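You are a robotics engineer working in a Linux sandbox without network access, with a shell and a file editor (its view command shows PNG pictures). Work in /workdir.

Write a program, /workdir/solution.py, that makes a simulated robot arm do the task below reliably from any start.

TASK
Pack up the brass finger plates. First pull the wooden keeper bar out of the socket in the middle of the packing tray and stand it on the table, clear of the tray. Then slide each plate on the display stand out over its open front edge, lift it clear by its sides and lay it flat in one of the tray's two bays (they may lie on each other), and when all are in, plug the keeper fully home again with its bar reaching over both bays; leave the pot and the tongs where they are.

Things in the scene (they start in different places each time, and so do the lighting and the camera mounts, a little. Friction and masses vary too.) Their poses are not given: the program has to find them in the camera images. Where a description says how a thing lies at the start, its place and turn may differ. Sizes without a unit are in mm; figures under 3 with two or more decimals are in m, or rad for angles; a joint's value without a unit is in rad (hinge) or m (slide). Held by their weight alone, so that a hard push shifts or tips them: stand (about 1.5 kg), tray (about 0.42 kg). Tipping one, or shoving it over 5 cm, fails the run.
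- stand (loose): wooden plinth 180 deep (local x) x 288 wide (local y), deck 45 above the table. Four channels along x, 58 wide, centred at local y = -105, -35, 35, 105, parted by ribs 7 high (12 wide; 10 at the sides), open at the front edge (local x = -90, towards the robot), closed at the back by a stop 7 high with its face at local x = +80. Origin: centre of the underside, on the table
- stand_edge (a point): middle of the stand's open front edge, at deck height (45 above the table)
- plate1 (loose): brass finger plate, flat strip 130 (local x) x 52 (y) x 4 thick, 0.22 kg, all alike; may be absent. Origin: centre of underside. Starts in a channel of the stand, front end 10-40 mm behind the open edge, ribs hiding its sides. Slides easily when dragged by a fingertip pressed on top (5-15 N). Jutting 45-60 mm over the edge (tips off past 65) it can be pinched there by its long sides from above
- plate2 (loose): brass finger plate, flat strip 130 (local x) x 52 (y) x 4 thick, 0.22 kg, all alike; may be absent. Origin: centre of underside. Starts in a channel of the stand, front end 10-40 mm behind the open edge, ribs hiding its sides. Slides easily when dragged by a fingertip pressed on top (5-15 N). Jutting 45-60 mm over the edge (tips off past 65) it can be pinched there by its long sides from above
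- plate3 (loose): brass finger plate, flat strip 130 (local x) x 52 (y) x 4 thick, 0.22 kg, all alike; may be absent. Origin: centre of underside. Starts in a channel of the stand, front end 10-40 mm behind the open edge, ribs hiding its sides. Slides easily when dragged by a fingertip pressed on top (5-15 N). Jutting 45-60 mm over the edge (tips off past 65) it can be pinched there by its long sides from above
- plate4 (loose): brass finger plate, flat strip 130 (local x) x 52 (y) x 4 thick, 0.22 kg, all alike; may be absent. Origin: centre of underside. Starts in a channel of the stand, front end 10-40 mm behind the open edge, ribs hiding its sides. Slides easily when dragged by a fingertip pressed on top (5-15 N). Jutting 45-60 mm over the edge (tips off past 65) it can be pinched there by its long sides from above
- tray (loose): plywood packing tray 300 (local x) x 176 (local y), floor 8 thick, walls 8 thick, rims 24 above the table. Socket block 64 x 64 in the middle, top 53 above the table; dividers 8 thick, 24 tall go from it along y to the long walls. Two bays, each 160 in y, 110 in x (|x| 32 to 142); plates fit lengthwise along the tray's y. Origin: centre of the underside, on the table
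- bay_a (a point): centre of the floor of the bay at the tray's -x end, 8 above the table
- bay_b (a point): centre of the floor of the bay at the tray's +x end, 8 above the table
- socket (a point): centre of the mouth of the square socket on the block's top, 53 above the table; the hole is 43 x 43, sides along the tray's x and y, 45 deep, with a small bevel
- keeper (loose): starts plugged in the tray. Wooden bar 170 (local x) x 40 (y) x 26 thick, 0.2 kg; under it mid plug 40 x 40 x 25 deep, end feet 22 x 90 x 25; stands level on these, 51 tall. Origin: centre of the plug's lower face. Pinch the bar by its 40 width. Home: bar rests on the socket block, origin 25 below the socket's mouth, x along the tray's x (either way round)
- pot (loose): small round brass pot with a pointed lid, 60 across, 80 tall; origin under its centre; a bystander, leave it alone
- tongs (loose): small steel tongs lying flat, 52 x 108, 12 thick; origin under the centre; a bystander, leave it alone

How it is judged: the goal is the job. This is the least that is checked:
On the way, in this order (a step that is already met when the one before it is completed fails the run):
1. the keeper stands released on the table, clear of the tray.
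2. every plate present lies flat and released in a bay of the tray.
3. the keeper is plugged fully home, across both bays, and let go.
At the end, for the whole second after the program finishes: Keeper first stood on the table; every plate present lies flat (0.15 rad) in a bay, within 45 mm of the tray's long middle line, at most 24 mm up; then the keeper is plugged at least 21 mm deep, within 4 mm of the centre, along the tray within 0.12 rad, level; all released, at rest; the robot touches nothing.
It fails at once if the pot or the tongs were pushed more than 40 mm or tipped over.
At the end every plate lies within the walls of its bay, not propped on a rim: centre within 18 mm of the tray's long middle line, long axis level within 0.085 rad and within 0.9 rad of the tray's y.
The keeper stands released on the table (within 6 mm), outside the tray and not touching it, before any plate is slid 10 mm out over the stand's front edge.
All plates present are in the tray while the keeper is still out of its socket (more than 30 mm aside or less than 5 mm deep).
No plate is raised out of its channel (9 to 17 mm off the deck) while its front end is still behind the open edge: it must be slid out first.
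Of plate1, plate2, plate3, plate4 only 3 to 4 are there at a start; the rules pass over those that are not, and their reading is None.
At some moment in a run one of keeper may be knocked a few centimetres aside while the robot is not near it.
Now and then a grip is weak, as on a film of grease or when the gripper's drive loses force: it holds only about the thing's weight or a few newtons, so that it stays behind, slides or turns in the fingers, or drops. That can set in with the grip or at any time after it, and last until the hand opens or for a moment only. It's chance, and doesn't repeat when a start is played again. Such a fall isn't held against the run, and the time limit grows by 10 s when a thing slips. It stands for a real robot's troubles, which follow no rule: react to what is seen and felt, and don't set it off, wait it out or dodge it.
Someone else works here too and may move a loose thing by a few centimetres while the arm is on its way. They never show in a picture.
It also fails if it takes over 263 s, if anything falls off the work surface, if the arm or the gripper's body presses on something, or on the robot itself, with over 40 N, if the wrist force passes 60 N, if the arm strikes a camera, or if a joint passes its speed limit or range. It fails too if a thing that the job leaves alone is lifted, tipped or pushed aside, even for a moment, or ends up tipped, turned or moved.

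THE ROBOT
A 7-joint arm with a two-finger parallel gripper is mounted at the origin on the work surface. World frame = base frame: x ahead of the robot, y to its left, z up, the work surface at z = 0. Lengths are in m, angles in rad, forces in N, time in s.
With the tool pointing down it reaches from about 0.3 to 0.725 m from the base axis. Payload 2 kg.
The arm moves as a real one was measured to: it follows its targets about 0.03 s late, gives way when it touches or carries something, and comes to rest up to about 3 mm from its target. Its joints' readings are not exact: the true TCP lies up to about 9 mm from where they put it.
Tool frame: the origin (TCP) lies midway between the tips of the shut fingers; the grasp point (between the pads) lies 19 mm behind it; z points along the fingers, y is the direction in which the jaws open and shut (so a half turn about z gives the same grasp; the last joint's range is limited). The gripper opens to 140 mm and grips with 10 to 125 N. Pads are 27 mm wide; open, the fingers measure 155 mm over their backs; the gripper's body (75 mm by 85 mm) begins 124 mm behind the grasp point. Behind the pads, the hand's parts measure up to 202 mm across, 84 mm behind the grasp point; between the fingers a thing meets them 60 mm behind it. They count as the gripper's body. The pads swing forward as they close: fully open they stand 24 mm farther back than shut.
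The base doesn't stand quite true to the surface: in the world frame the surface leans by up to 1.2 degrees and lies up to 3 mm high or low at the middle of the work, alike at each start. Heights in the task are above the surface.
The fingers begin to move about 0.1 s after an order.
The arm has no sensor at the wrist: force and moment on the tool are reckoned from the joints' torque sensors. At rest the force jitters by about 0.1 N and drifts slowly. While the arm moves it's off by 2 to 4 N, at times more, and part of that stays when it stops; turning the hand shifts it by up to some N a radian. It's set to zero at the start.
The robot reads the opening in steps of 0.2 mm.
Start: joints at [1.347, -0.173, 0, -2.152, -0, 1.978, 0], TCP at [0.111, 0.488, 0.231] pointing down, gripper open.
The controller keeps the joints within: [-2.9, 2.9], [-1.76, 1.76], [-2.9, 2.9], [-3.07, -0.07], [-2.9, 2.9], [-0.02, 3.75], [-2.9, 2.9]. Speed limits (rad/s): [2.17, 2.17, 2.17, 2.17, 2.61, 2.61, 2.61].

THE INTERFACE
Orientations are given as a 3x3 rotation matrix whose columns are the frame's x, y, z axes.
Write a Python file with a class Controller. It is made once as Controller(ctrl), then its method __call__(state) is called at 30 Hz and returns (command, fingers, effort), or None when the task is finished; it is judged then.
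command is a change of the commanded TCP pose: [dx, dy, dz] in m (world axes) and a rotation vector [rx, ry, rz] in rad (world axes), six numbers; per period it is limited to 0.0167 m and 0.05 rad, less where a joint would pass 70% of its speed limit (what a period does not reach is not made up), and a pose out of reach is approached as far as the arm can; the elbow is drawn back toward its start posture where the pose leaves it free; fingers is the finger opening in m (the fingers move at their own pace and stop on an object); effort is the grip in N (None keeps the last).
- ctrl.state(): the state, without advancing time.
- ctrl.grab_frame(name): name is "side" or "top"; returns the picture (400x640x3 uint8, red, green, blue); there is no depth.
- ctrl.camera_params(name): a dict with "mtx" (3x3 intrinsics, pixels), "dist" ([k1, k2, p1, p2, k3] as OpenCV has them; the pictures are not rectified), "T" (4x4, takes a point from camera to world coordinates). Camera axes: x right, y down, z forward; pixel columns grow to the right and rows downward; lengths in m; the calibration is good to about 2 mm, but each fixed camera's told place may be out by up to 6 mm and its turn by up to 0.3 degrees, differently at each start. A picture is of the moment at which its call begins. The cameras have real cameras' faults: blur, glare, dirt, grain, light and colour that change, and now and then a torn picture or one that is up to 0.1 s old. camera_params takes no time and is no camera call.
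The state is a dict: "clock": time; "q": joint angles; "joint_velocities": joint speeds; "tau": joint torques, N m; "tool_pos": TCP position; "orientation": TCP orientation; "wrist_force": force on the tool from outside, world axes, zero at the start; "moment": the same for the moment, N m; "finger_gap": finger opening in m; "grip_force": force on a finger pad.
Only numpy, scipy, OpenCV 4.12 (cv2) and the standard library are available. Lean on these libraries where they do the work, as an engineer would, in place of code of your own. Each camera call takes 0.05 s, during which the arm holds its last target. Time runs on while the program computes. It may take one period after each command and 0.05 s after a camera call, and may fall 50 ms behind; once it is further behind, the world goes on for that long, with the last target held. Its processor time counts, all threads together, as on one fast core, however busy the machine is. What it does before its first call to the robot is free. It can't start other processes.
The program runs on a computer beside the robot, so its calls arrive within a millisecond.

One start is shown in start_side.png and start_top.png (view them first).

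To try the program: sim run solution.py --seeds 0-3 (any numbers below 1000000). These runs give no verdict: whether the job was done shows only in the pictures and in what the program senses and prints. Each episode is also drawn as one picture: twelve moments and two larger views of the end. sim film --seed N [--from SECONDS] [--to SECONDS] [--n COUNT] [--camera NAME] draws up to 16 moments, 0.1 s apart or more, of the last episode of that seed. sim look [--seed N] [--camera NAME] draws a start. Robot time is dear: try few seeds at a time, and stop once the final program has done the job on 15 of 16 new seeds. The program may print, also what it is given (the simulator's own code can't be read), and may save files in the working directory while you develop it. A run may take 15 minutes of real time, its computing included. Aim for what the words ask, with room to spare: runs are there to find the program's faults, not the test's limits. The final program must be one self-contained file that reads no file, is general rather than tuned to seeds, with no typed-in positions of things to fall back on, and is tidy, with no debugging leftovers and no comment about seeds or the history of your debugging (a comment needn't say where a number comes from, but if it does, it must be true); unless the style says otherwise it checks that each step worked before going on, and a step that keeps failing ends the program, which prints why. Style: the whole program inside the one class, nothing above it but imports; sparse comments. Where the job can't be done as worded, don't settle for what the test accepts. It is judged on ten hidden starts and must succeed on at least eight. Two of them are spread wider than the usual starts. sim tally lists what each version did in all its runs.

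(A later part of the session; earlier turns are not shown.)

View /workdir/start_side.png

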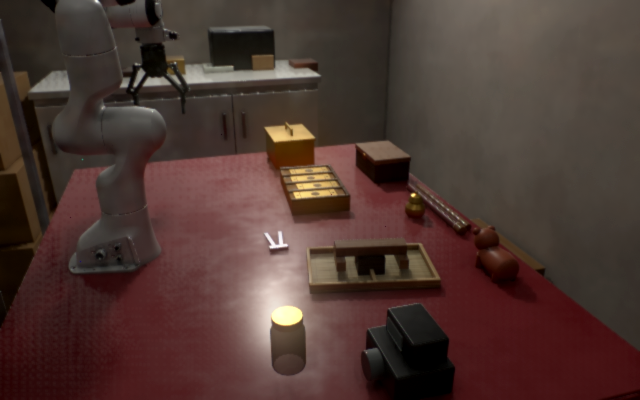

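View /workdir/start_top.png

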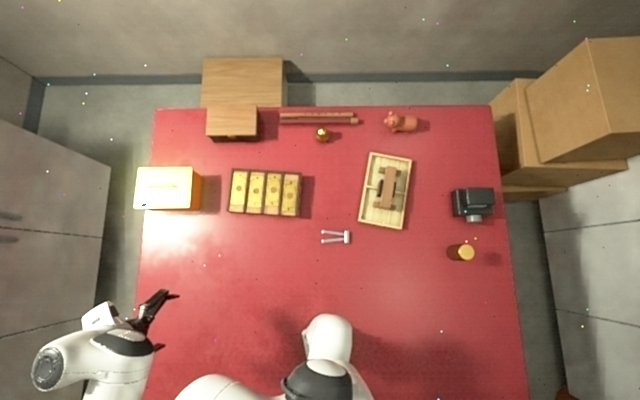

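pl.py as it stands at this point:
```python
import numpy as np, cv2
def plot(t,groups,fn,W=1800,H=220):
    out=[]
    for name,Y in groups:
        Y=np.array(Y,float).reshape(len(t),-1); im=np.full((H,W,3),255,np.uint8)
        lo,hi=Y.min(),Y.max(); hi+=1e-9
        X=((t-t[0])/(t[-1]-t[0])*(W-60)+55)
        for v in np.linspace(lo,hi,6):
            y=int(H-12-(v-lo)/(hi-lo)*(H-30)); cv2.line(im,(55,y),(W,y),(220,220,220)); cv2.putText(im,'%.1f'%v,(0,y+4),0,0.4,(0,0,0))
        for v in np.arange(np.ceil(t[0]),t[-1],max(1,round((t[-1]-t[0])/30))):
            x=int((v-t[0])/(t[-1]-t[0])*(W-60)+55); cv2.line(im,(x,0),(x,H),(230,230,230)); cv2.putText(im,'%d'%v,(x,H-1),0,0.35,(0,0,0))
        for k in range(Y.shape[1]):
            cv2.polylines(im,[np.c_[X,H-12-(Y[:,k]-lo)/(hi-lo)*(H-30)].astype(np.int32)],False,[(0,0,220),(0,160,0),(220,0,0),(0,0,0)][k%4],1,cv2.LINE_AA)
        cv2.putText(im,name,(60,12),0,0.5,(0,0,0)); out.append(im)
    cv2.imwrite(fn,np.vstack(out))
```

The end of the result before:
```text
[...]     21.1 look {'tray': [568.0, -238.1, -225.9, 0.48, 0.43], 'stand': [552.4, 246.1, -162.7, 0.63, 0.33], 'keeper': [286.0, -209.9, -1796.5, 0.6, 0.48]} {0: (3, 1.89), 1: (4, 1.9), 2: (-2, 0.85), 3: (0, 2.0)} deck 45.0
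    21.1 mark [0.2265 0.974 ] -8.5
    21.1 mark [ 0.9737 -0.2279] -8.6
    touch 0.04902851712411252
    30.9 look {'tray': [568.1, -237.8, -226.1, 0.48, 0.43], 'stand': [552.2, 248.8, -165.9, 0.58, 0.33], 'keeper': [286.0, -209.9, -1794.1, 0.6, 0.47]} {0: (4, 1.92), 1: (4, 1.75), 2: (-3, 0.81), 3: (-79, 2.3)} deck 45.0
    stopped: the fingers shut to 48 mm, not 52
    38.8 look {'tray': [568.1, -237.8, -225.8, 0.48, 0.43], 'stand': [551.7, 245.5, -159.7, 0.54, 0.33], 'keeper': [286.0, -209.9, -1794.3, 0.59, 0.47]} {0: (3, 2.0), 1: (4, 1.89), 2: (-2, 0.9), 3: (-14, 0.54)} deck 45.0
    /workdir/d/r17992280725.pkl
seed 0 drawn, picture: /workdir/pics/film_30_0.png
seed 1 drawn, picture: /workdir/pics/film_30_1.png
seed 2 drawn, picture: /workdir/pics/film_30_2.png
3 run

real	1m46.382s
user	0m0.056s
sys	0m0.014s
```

```bash
cd /workdir; cat > a2.py <<'E'
from pl import *; import pickle,sys
L,I=pickle.load(open(sys.argv[1],'rb'))
L=[l for l in L if float(sys.argv[2])<l['clock']<float(sys.argv[3])]
g=lambda k:np.array([l[k] for l in L])
t=g('clock')
plot(t,[('z',g('tool')[:,2]*1e3),('tool-target',((g('tool')-g('target'))*1e3).clip(-10,10)),('F',g('wrist_force')),('M',g('moment')),('gap',np.c_[g('finger_gap'),g('opening')]*1e3),('grip',g('grip_force'))],'o0.png')
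if len(sys.argv)>4:
  for l in L:
    if float(sys.argv[4])<l['clock']<float(sys.argv[5]): print('%.2f'%l['clock'],(l['tool']*1e3).round(1),((l['tool']-l['target'])*1e3).round(1),l['wrist_force'].round(1),l['moment'].round(2),'%.1f %.1f %.1f'%(l['opening']*1e3,l['finger_gap']*1e3,l['grip_force']))
E
python3 a2.py d/r17992280808.pkl 5 37 7.6 9.6;  python3 a2.py d/r17992280808.pkl 5 37 33.3 35.5
```

View /workdir/o0.png

View /workdir/pics/film_30_1.png

```text
7.61 [550.3 276.3  73.  -45.6] [-0.7 -1.1  3.3 -0.4] [-4.9  1.8  0. ] [ 0.07  0.19 -0.  ] 80.0 80.0 0.0
7.64 [550.2 276.4  72.  -45.5] [-0.7 -1.   3.6 -0.3] [-3.8  0.8  0.6] [ 0.03  0.13 -0.03] 80.0 80.0 0.0
7.67 [550.2 276.3  70.9 -45.5] [-0.7 -1.1  3.9 -0.4] [-3.8  1.   0.6] [ 0.04  0.15 -0.03] 80.0 80.0 0.0
7.71 [550.2 276.2  69.9 -45.7] [-0.7 -1.1  4.2 -0.5] [-3.5  1.4  1. ] [0.03 0.11 0.  ] 80.0 80.0 0.0
7.74 [550.1 276.2  68.7 -45.6] [-0.8 -1.2  4.3 -0.4] [-3.3  0.8  1.7] [ 0.01  0.07 -0.02] 80.0 80.0 0.0
7.78 [550.1 276.2  67.4 -45.6] [-0.8 -1.2  4.4 -0.4] [-3.2  1.2  1.8] [0.   0.04 0.01] 80.0 80.0 0.0
7.81 [550.1 276.1  66.  -45.6] [-0.8 -1.3  4.3 -0.5] [-3.3  1.1  1.5] [ 0.01  0.05 -0.01] 80.0 80.0 0.0
7.84 [550.1 276.2  64.5 -45.6] [-0.8 -1.2  4.1 -0.4] [-3.8  1.5  0.9] [0.03 0.11 0.01] 80.0 80.0 0.0
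7.88 [550.1 276.2  63.  -45.6] [-0.8 -1.2  4.  -0.5] [-3.2  0.9  0.6] [ 0.03  0.11 -0.01] 80.0 80.0 0.0
7.91 [550.1 276.2  61.5 -45.6] [-0.8 -1.2  2.5 -0.4] [-3.8  0.5  0.3] [ 0.03  0.14 -0.06] 78.7 80.0 0.0
7.94 [550.2 276.2  60.2 -45.6] [-0.7 -1.2  1.2 -0.5] [-3.3  0.1  0.3] [ 0.01  0.1  -0.09] 77.4 80.0 0.0
7.97 [550.3 276.2  59.3 -45.6] [-0.7 -1.2  0.3 -0.5] [-2.7 -0.2  0.2] [-0.01  0.06 -0.08] 76.0 80.0 0.0
8.01 [550.4 276.3  58.9 -45.5] [-0.6 -1.1 -0.1 -0.4] [-2.7 -0.   0.4] [-0.    0.04 -0.08] 74.7 80.0 0.0
8.04 [550.4 276.3  58.9 -45.6] [-0.5 -1.1 -0.1 -0.4] [-2.7 -0.2  1.4] [ 0.01 -0.   -0.1 ] 73.4 78.8 0.0
8.07 [550.5 276.3  59.1 -45.6] [-0.4 -1.   0.1 -0.4] [-3.   0.4  1.5] [-0.01  0.03 -0.05] 72.0 77.5 0.0
8.11 [550.6 276.4  59.3 -45.6] [-0.3 -1.   0.3 -0.5] [-2.9  0.   1.5] [-0.02  0.02 -0.07] 70.7 76.1 0.0
8.14 [550.7 276.4  59.5 -45.7] [-0.2 -1.   0.5 -0.5] [-2.8  0.5  1.8] [-0.01  0.02 -0.04] 69.4 74.9 0.0
8.18 [550.8 276.4  59.7 -45.6] [-0.2 -1.   0.7 -0.5] [-2.8  0.5  1.9] [-0.01  0.02 -0.05] 68.0 73.5 0.0
8.21 [550.7 276.4  59.7 -45.6] [-0.2 -1.   0.7 -0.4] [-2.9  0.5  1.6] [-0.    0.02 -0.03] 66.7 72.2 0.0
8.24 [550.7 276.4  59.7 -45.6] [-0.2 -1.   0.7 -0.4] [-3.   0.5  1.6] [-0.    0.03 -0.02] 65.4 70.8 0.0
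8.28 [550.7 276.3  59.6 -45.6] [-0.2 -1.1  0.6 -0.4] [-3.6  0.1  1.9] [-0.1   0.12 -0.09] 64.0 69.5 0.2
8.31 [550.8 276.1  59.6 -45.6] [-0.1 -1.3  0.6 -0.4] [-2.8 -0.1  2. ] [-0.09 -0.07 -0.06] 62.7 68.1 0.0
8.34 [550.9 276.   59.6 -45.7] [-0.1 -1.4  0.6 -0.5] [-2.2 -0.3  2.2] [-0.16 -0.08 -0.06] 61.4 66.9 0.2
8.38 [550.9 275.9  59.6 -45.8] [-0.  -1.5  0.6 -0.6] [-3.  -0.2  2.2] [-0.08 -0.11 -0.08] 60.0 65.5 0.0
8.41 [551.  275.6  59.7 -45.7] [ 0.1 -1.8  0.7 -0.5] [-3.9 -0.2  1.5] [-0.22  0.14 -0.05] 58.7 64.2 0.2
8.44 [551.2 275.2  59.8 -46. ] [ 0.3 -2.2  0.8 -0.8] [-3.7 -0.4  1.2] [-0.24  0.08 -0.05] 57.4 62.8 0.1
8.47 [551.3 274.9  59.9 -46. ] [ 0.4 -2.5  0.9 -0.9] [-3.7 -0.6  1.7] [-0.33  0.11 -0.06] 56.0 61.5 0.3
8.51 [551.4 274.6  60.  -46.1] [ 0.5 -2.7  1.  -0.9] [-3.6 -0.8  2.3] [-0.39  0.06 -0.06] 54.7 60.2 0.4
8.54 [551.5 274.5  60.1 -46. ] [ 0.5 -2.9  1.1 -0.9] [-3.6 -0.6  2.1] [-0.41  0.03 -0.06] 53.4 58.9 0.5
8.57 [551.5 274.3  60.2 -46. ] [ 0.6 -3.   1.2 -0.8] [-3.5 -0.9  2.4] [-0.42 -0.03 -0.07] 52.0 57.5 0.6
8.61 [551.5 274.3  60.3 -45.9] [ 0.6 -3.1  1.3 -0.8] [-3.5 -0.3  2.9] [-0.42 -0.06 -0.03] 50.7 56.2 0.6
8.64 [551.5 274.2  60.3 -45.8] [ 0.6 -3.2  1.3 -0.6] [-3.7 -0.4  3. ] [-0.42 -0.07 -0.06] 49.4 54.8 0.7
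8.68 [551.6 274.2  60.4 -45.8] [ 0.6 -3.2  1.4 -0.6] [-3.5 -0.6  3. ] [-0.42 -0.1  -0.07] 48.0 53.6 0.6
8.71 [551.5 274.2  60.4 -45.8] [ 0.6 -3.2  1.4 -0.6] [-3.5 -0.6  3. ] [-0.4  -0.12 -0.05] 46.7 52.2 0.6
8.74 [551.5 274.2  60.4 -45.7] [ 0.6 -3.2  1.4 -0.6] [-3.4 -0.2  2.7] [-0.37 -0.09 -0.03] 45.4 50.9 0.6
8.78 [551.6 274.2  60.5 -45.7] [ 0.6 -3.2  1.5 -0.5] [-3.7  0.2  2.3] [-0.33 -0.07 -0.01] 44.0 49.5 0.6
8.81 [551.5 274.1  60.5 -45.7] [ 0.6 -3.2  1.5 -0.5] [-3.7  0.6  2.8] [-0.33 -0.07 -0.  ] 42.7 48.2 0.6
8.84 [551.5 274.2  60.5 -45.7] [ 0.6 -3.2  1.5 -0.5] [-3.8  0.1  2.9] [-0.33 -0.07 -0.04] 41.4 46.8 0.6
8.88 [551.5 274.1  60.5 -45.6] [ 0.6 -3.3  1.5 -0.4] [-4.1  0.3  3. ] [-0.32 -0.08 -0.03] 40.0 45.6 0.5
8.91 [551.5 274.1  60.5 -45.6] [ 0.6 -3.3  1.5 -0.5] [-4.2  0.1  2.7] [-0.31 -0.07 -0.04] 38.7 44.2 0.5
8.94 [551.5 274.   60.5 -45.7] [ 0.6 -3.3  1.5 -0.5] [-4.3  0.2  2.6] [-0.3  -0.02 -0.03] 37.4 42.9 0.5
8.97 [551.5 274.   60.5 -45.6] [ 0.6 -3.4  1.5 -0.5] [-4.6  0.8  2.2] [-0.28 -0.01 -0.  ] 36.0 41.5 0.5
9.01 [551.5 274.   60.5 -45.6] [ 0.6 -3.4  1.5 -0.4] [-4.1  0.5  2.1] [-0.27 -0.   -0.01] 34.7 40.2 0.5
9.04 [551.6 274.2  60.7 -45.8] [ 0.7 -3.2  1.7 -0.6] [-4.2  0.6 -0.1] [-0.2   0.06 -0.05] 34.0 39.3 14.7
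9.07 [551.5 274.2  60.7 -45.8] [ 0.6 -3.1  1.7 -0.6] [-4.4 -0.2  2.1] [-0.43  0.01 -0.05] 0.0 39.0 21.2
9.11 [551.5 274.5  61.  -45.8] [ 0.6 -2.9  2.  -0.7] [-4.3  0.2  0.4] [-0.13  0.05 -0.09] 0.0 37.8 45.6
9.14 [551.5 274.6  61.  -45.6] [ 0.6 -2.8  2.  -0.4] [-4.6 -0.3  2.5] [-0.46  0.11 -0.09] 0.0 37.0 61.3
9.18 [551.5 274.7  61.1 -45.7] [ 0.6 -2.7  2.1 -0.5] [-4.7 -1.3  4.4] [-0.75  0.22 -0.08] 0.0 36.7 68.8
9.21 [551.5 274.7  61.1 -45.7] [ 0.6 -2.7  2.1 -0.5] [-5.1 -1.2  4.9] [-0.74  0.23 -0.07] 0.0 36.7 68.9
9.24 [551.5 274.7  61.1 -45.6] [ 0.6 -2.7  2.1 -0.5] [-5.  -0.9  4.5] [-0.75  0.2  -0.07] 0.0 36.7 68.9
9.28 [551.5 274.7  61.1 -45.7] [ 0.6 -2.7  2.1 -0.5] [-4.9 -1.   4.4] [-0.74  0.18 -0.08] 0.0 36.7 68.9
9.31 [551.5 274.7  61.1 -45.7] [ 0.6 -2.7  2.1 -0.5] [-4.8 -0.9  4.5] [-0.74  0.16 -0.06] 0.0 36.7 68.9
9.34 [551.5 274.7  61.1 -45.6] [ 0.5 -2.7  2.1 -0.4] [-4.8 -1.   4.4] [-0.72  0.13 -0.07] 0.0 36.7 68.9
9.38 [551.5 274.7  61.1 -45.7] [ 0.5 -2.7  2.1 -0.5] [-4.7 -1.3  4.5] [-0.71  0.1  -0.07] 0.0 36.7 68.9
9.41 [551.5 274.7  61.  -45.7] [ 0.5 -2.7  2.  -0.5] [-4.5 -0.8  4.6] [-0.7   0.09 -0.06] 0.0 36.7 68.9
9.44 [551.4 274.7  61.  -45.7] [ 0.5 -2.7  2.  -0.5] [-4.7 -0.8  4.3] [-0.69  0.08 -0.07] 0.0 36.7 68.9
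9.47 [551.5 274.7  61.  -45.6] [ 0.5 -2.7  2.  -0.5] [-4.4 -0.9  4.5] [-0.68  0.05 -0.07] 0.0 36.7 68.9
9.51 [551.5 274.7  61.  -45.7] [ 0.5 -2.7  2.  -0.5] [-4.5 -0.8  4.2] [-0.67  0.04 -0.07] 0.0 36.7 68.9
9.54 [551.4 274.7  61.  -45.6] [ 0.5 -2.7  2.  -0.4] [-4.3 -0.7  4.1] [-0.67  0.02 -0.07] 0.0 36.7 68.9
9.57 [551.5 274.7  61.  -45.6] [ 0.4 -2.3  2.  -0.4] [-4.3 -0.8  4.3] [-0.66  0.   -0.07] 0.0 36.7 68.9
33.33 [ 440.3 -310.7   37.3  184.2] [-1.3  1.3 -0.6  1.2] [-4.5  0.3  1.2] [-0.03  0.12 -0.02] 77.0 82.4 0.0
33.37 [ 440.3 -310.8   37.4  184.2] [-1.3  1.3 -0.6  1.2] [-4.5  0.2  1. ] [-0.    0.11 -0.03] 75.7 81.1 0.0
33.40 [ 440.3 -310.8   37.4  184.2] [-1.3  1.3 -0.6  1.3] [-4.7  0.1  1.1] [-0.02  0.1  -0.04] 74.3 79.9 0.0
33.43 [ 440.3 -310.8   37.4  184.2] [-1.3  1.2 -0.6  1.3] [-4.6  0.2  1. ] [-0.01  0.13 -0.02] 73.0 78.5 0.0
33.47 [ 440.3 -310.8   37.4  184.3] [-1.3  1.2 -0.6  1.3] [-4.6  0.3  1.1] [-0.01  0.11 -0.02] 71.7 77.2 0.0
33.50 [ 440.3 -310.8   37.3  184.3] [-1.3  1.3 -0.6  1.3] [-4.5  0.3  1. ] [-0.01  0.12 -0.01] 70.3 75.8 0.0
33.53 [ 440.2 -310.8   37.4  184.2] [-1.3  1.2 -0.6  1.3] [-4.8  0.4  0.7] [-0.01  0.12 -0.02] 69.0 74.4 0.0
33.57 [ 440.2 -310.8   37.3  184.3] [-1.3  1.2 -0.6  1.3] [-4.9  0.3  1.1] [-0.    0.12 -0.03] 67.7 73.1 0.0
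33.60 [ 440.2 -310.8   37.4  184.3] [-1.3  1.2 -0.6  1.3] [-4.9  0.2  1. ] [-0.01  0.13 -0.03] 66.3 71.9 0.0
33.63 [ 440.2 -310.8   37.4  184.3] [-1.3  1.2 -0.6  1.3] [-4.7 -0.1  1. ] [-0.01  0.12 -0.03] 65.0 70.5 0.0
33.67 [ 440.2 -310.8   37.3  184.2] [-1.3  1.2 -0.6  1.3] [-4.7  0.1  0.6] [-0.01  0.13 -0.03] 63.7 69.2 0.0
33.70 [ 440.2 -310.8   37.4  184.3] [-1.3  1.2 -0.6  1.3] [-4.8  0.3  0.9] [-0.01  0.12 -0.02] 62.3 67.8 0.0
33.73 [ 440.2 -310.8   37.3  184.3] [-1.4  1.2 -0.6  1.3] [-4.7  0.1  0.8] [-0.01  0.12 -0.02] 61.0 66.4 0.0
33.77 [ 440.2 -310.9   37.3  184.3] [-1.4  1.2 -0.6  1.3] [-4.5  0.3  0.9] [-0.01  0.12 -0.03] 59.7 65.1 0.0
33.80 [ 440.2 -310.9   37.4  184.3] [-1.4  1.1 -0.6  1.3] [-4.5  0.2  1. ] [-0.01  0.13 -0.02] 58.3 63.9 0.0
33.83 [ 440.2 -311.    37.4  184.2] [-1.3  1.  -0.6  1.2] [-4.8  0.3  0.7] [-0.1   0.16  0.01] 57.0 62.5 0.1
33.87 [ 440.3 -311.2   37.4  184.1] [-1.3  0.8 -0.5  1.1] [-4.9 -0.   0.4] [-0.11  0.16  0.01] 55.7 61.2 0.0
33.90 [ 440.3 -311.4   37.5  183.8] [-1.2  0.6 -0.5  0.8] [-5.   0.1  0.5] [-0.06  0.18 -0.02] 54.3 59.8 0.1
33.93 [ 440.3 -311.5   37.5  183.6] [-1.3  0.5 -0.4  0.7] [-5.2 -0.   0.8] [-0.09  0.2   0.  ] 53.0 58.4 0.1
33.97 [ 440.3 -311.6   37.5  183.6] [-1.2  0.4 -0.4  0.6] [-4.9 -0.4  0.4] [-0.06  0.21 -0.03] 51.7 57.2 0.1
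34.00 [ 440.4 -311.6   37.6  183.6] [-1.2  0.4 -0.4  0.7] [-4.6 -0.3  0.6] [-0.07  0.22 -0.04] 50.3 55.9 0.1
34.03 [ 440.4 -311.7   37.6  183.7] [-1.1  0.3 -0.3  0.7] [-4.6 -0.1  0.1] [-0.03  0.25 -0.05] 49.0 54.5 0.1
34.07 [ 440.5 -311.7   37.6  183.7] [-1.1  0.3 -0.3  0.8] [-4.6 -0.3  0.7] [-0.07  0.19 -0.06] 47.7 53.2 1.1
34.10 [ 440.5 -311.7   37.7  183.8] [-1.   0.3 -0.3  0.8] [-4.8 -0.3  2.3] [-0.15  0.36 -0.04] 46.3 52.1 9.2
34.13 [ 440.6 -311.8   37.8  183.7] [-1.   0.2 -0.1  0.7] [-4.9  0.2  2.2] [ 0.12  0.41 -0.03] 46.0 51.2 19.3
34.17 [ 440.6 -311.8   37.9  183.8] [-0.9  0.3 -0.   0.9] [-5.  -0.1  1.4] [-0.07  0.53 -0.01] 0.0 51.2 19.4
34.20 [ 440.7 -311.8   38.   183.8] [-0.9  0.2  0.   0.8] [-5.4  0.5  3.9] [ 0.13  0.46 -0.01] 0.0 49.5 45.3
34.23 [ 440.7 -311.8   38.3  183.8] [-0.9  0.2  0.3  0.8] [-5.2  0.4  3.2] [ 0.2   0.52 -0.01] 0.0 48.6 59.1
34.27 [ 440.7 -311.8   38.4  183.9] [-0.8  0.2  0.4  0.9] [-4.9 -0.3  1.7] [-0.1   0.4  -0.02] 0.0 48.3 63.0
34.30 [ 440.7 -311.8   38.4  183.8] [-0.9  0.2  0.4  0.8] [-4.7 -0.3  2.8] [-0.04  0.26 -0.03] 0.0 47.9 69.8
34.33 [ 440.7 -311.8   38.4  183.8] [-0.9  0.2  0.4  0.8] [-4.9 -0.3  2.9] [-0.07  0.35 -0.04] 0.0 47.9 69.8
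34.37 [ 440.7 -311.8   38.4  183.9] [-0.9  0.2  0.4  0.9] [-4.8 -0.5  2.9] [-0.02  0.32 -0.04] 0.0 47.9 69.8
34.40 [ 440.7 -311.8   38.4  183.9] [-0.9  0.2  0.4  1. ] [-4.7 -0.4  2.7] [-0.06  0.32 -0.03] 0.0 47.9 69.8
34.43 [ 440.7 -311.8   38.4  184. ] [-0.9  0.2  0.4  1. ] [-4.6 -0.4  3.1] [-0.03  0.31 -0.04] 0.0 47.9 69.8
34.47 [ 440.7 -311.8   38.4  184. ] [-0.9  0.2  0.4  1. ] [-4.9 -0.5  3. ] [-0.04  0.32 -0.04] 0.0 47.9 69.9
34.50 [ 440.7 -311.8   38.4  184. ] [-0.9  0.2  0.4  1. ] [-4.5 -0.4  3. ] [-0.03  0.32 -0.04] 0.0 47.9 69.9
34.53 [ 440.7 -311.8   38.4  184. ] [-0.9  0.2  0.4  1. ] [-4.7 -0.4  3. ] [-0.03  0.31 -0.04] 0.0 47.9 69.9
34.57 [ 440.7 -311.9   38.4  183.9] [-0.9  0.2  0.4  1. ] [-4.9 -0.3  3.1] [-0.02  0.3  -0.03] 0.0 47.9 69.9
34.60 [ 440.7 -311.8   38.4  184. ] [-0.9  0.2  0.4  1. ] [-4.7 -0.3  3.1] [-0.02  0.3  -0.03] 0.0 47.9 69.9
34.63 [ 440.7 -311.8   38.4  184. ] [-0.9  0.2  0.4  1. ] [-5.  -0.2  3.4] [-0.01  0.29 -0.04] 0.0 47.9 69.9
34.67 [ 440.7 -311.8   38.4  184.1] [-0.9  0.2  0.4  1.1] [-4.9 -0.3  3.1] [-0.01  0.29 -0.04] 0.0 47.9 69.9
34.70 [ 440.7 -311.8   38.4  184. ] [-0.9  0.2  0.4  1.1] [-4.7 -0.3  3.2] [-0.    0.29 -0.04] 0.0 47.9 69.9
34.73 [ 440.7 -311.8   38.4  184.1] [-0.9  0.2  0.4  1.1] [-4.6 -0.3  3. ] [-0.01  0.29 -0.04] 0.0 47.9 69.9
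34.77 [ 440.6 -311.8   38.4  184. ] [-0.9  0.2  0.4  1.1] [-4.6 -0.1  3. ] [-0.01  0.29 -0.05] 0.0 47.9 69.9
34.80 [ 440.6 -311.8   38.4  184.1] [-0.9  0.2  0.4  1.1] [-4.5 -0.5  3. ] [-0.01  0.28 -0.04] 0.0 47.9 69.9
34.83 [ 440.7 -311.8   38.4  184.1] [-0.9  0.2  0.4  1.1] [-4.7 -0.4  3.1] [-0.    0.28 -0.04] 0.0 47.9 69.9
34.87 [ 440.7 -311.8   38.4  184.1] [-0.9  0.2  0.4  1.1] [-4.6 -0.2  2.8] [ 0.    0.28 -0.05] 0.0 47.9 69.9
34.90 [ 440.7 -311.8   38.4  184.1] [-0.9  0.2  0.4  1.1] [-4.6 -0.2  3.1] [ 0.01  0.28 -0.04] 0.0 47.9 69.9
34.93 [ 440.7 -311.8   38.4  184.2] [-0.9  0.2  0.4  1.2] [-4.7 -0.5  3.1] [ 0.01  0.27 -0.05] 0.0 47.9 69.9
34.97 [ 440.7 -311.8   38.4  184.1] [-0.9  0.2  0.4  1.2] [-4.6 -0.4  3.2] [ 0.02  0.27 -0.04] 0.0 47.9 69.9
35.00 [ 440.7 -311.9   38.4  184.1] [-0.9  0.2  0.4  1.1] [-4.5 -0.5  3.2] [ 0.01  0.26 -0.05] 0.0 47.9 69.9
35.03 [ 440.7 -311.8   38.4  184.2] [-0.9  0.2  0.4  1.2] [-4.8 -0.2  3.1] [ 0.02  0.26 -0.04] 0.0 47.9 69.9
35.07 [ 440.7 -311.8   38.4  184.2] [-0.9  0.2  0.4  1.2] [-4.4 -0.3  3.2] [ 0.02  0.25 -0.05] 0.0 47.9 69.9
35.10 [ 440.6 -311.8   38.3  184.2] [-0.9  0.2  0.4  1.2] [-4.7 -0.2  3.3] [ 0.02  0.25 -0.04] 0.0 47.9 69.9
35.13 [ 440.6 -311.9   38.4  184.2] [-0.9  0.2  0.4  1.2] [-4.7 -0.2  3. ] [ 0.02  0.24 -0.05] 0.0 47.9 69.9
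35.17 [ 440.6 -311.8   38.4  184.2] [-0.9  0.2  0.4  1.2] [-4.7 -0.   3.3] [ 0.03  0.25 -0.05] 0.0 47.9 69.9
35.20 [ 440.7 -311.8   38.4  184.2] [-0.9  0.2  0.4  1.2] [-4.5 -0.2  3.2] [ 0.03  0.25 -0.04] 0.0 47.9 69.9
35.23 [ 440.7 -311.8   38.4  184.2] [-0.9  0.2  0.4  1.2] [-4.5 -0.1  3.1] [ 0.03  0.24 -0.05] 0.0 47.9 69.9
35.27 [ 440.6 -311.8   38.4  184.2] [-0.9  0.2  0.4  1.3] [-4.6 -0.3  3.3] [ 0.03  0.24 -0.05] 0.0 47.9 69.9
35.30 [ 440.7 -311.9   38.4  184.2] [-0.9  0.2  0.4  1.2] [-4.6 -0.1  3.3] [ 0.04  0.24 -0.05] 0.0 47.9 69.9
35.33 [ 440.6 -311.8   38.4  184.2] [-0.9  0.2  0.4  1.2] [-4.7 -0.3  3.3] [ 0.04  0.24 -0.05] 0.0 47.9 69.9
35.37 [ 440.6 -311.9   38.4  184.2] [-0.9  0.2  0.4  1.3] [-4.5 -0.2  3.4] [ 0.04  0.23 -0.06] 0.0 47.9 69.9
35.40 [ 440.6 -311.8   38.4  184.3] [-0.9  0.2  0.4  1.3] [-4.7 -0.2  3.2] [ 0.05  0.24 -0.06] 0.0 47.9 69.9
35.43 [ 440.6 -311.8   38.4  184.3] [-0.9  0.2  0.4  1.3] [-4.7 -0.2  3.3] [ 0.05  0.23 -0.05] 0.0 47.9 69.9
35.47 [ 440.7 -311.9   38.4  184.3] [-0.9  0.2  0.4  1.3] [-4.9 -0.2  3.3] [ 0.05  0.23 -0.06] 0.0 47.9 69.9
```

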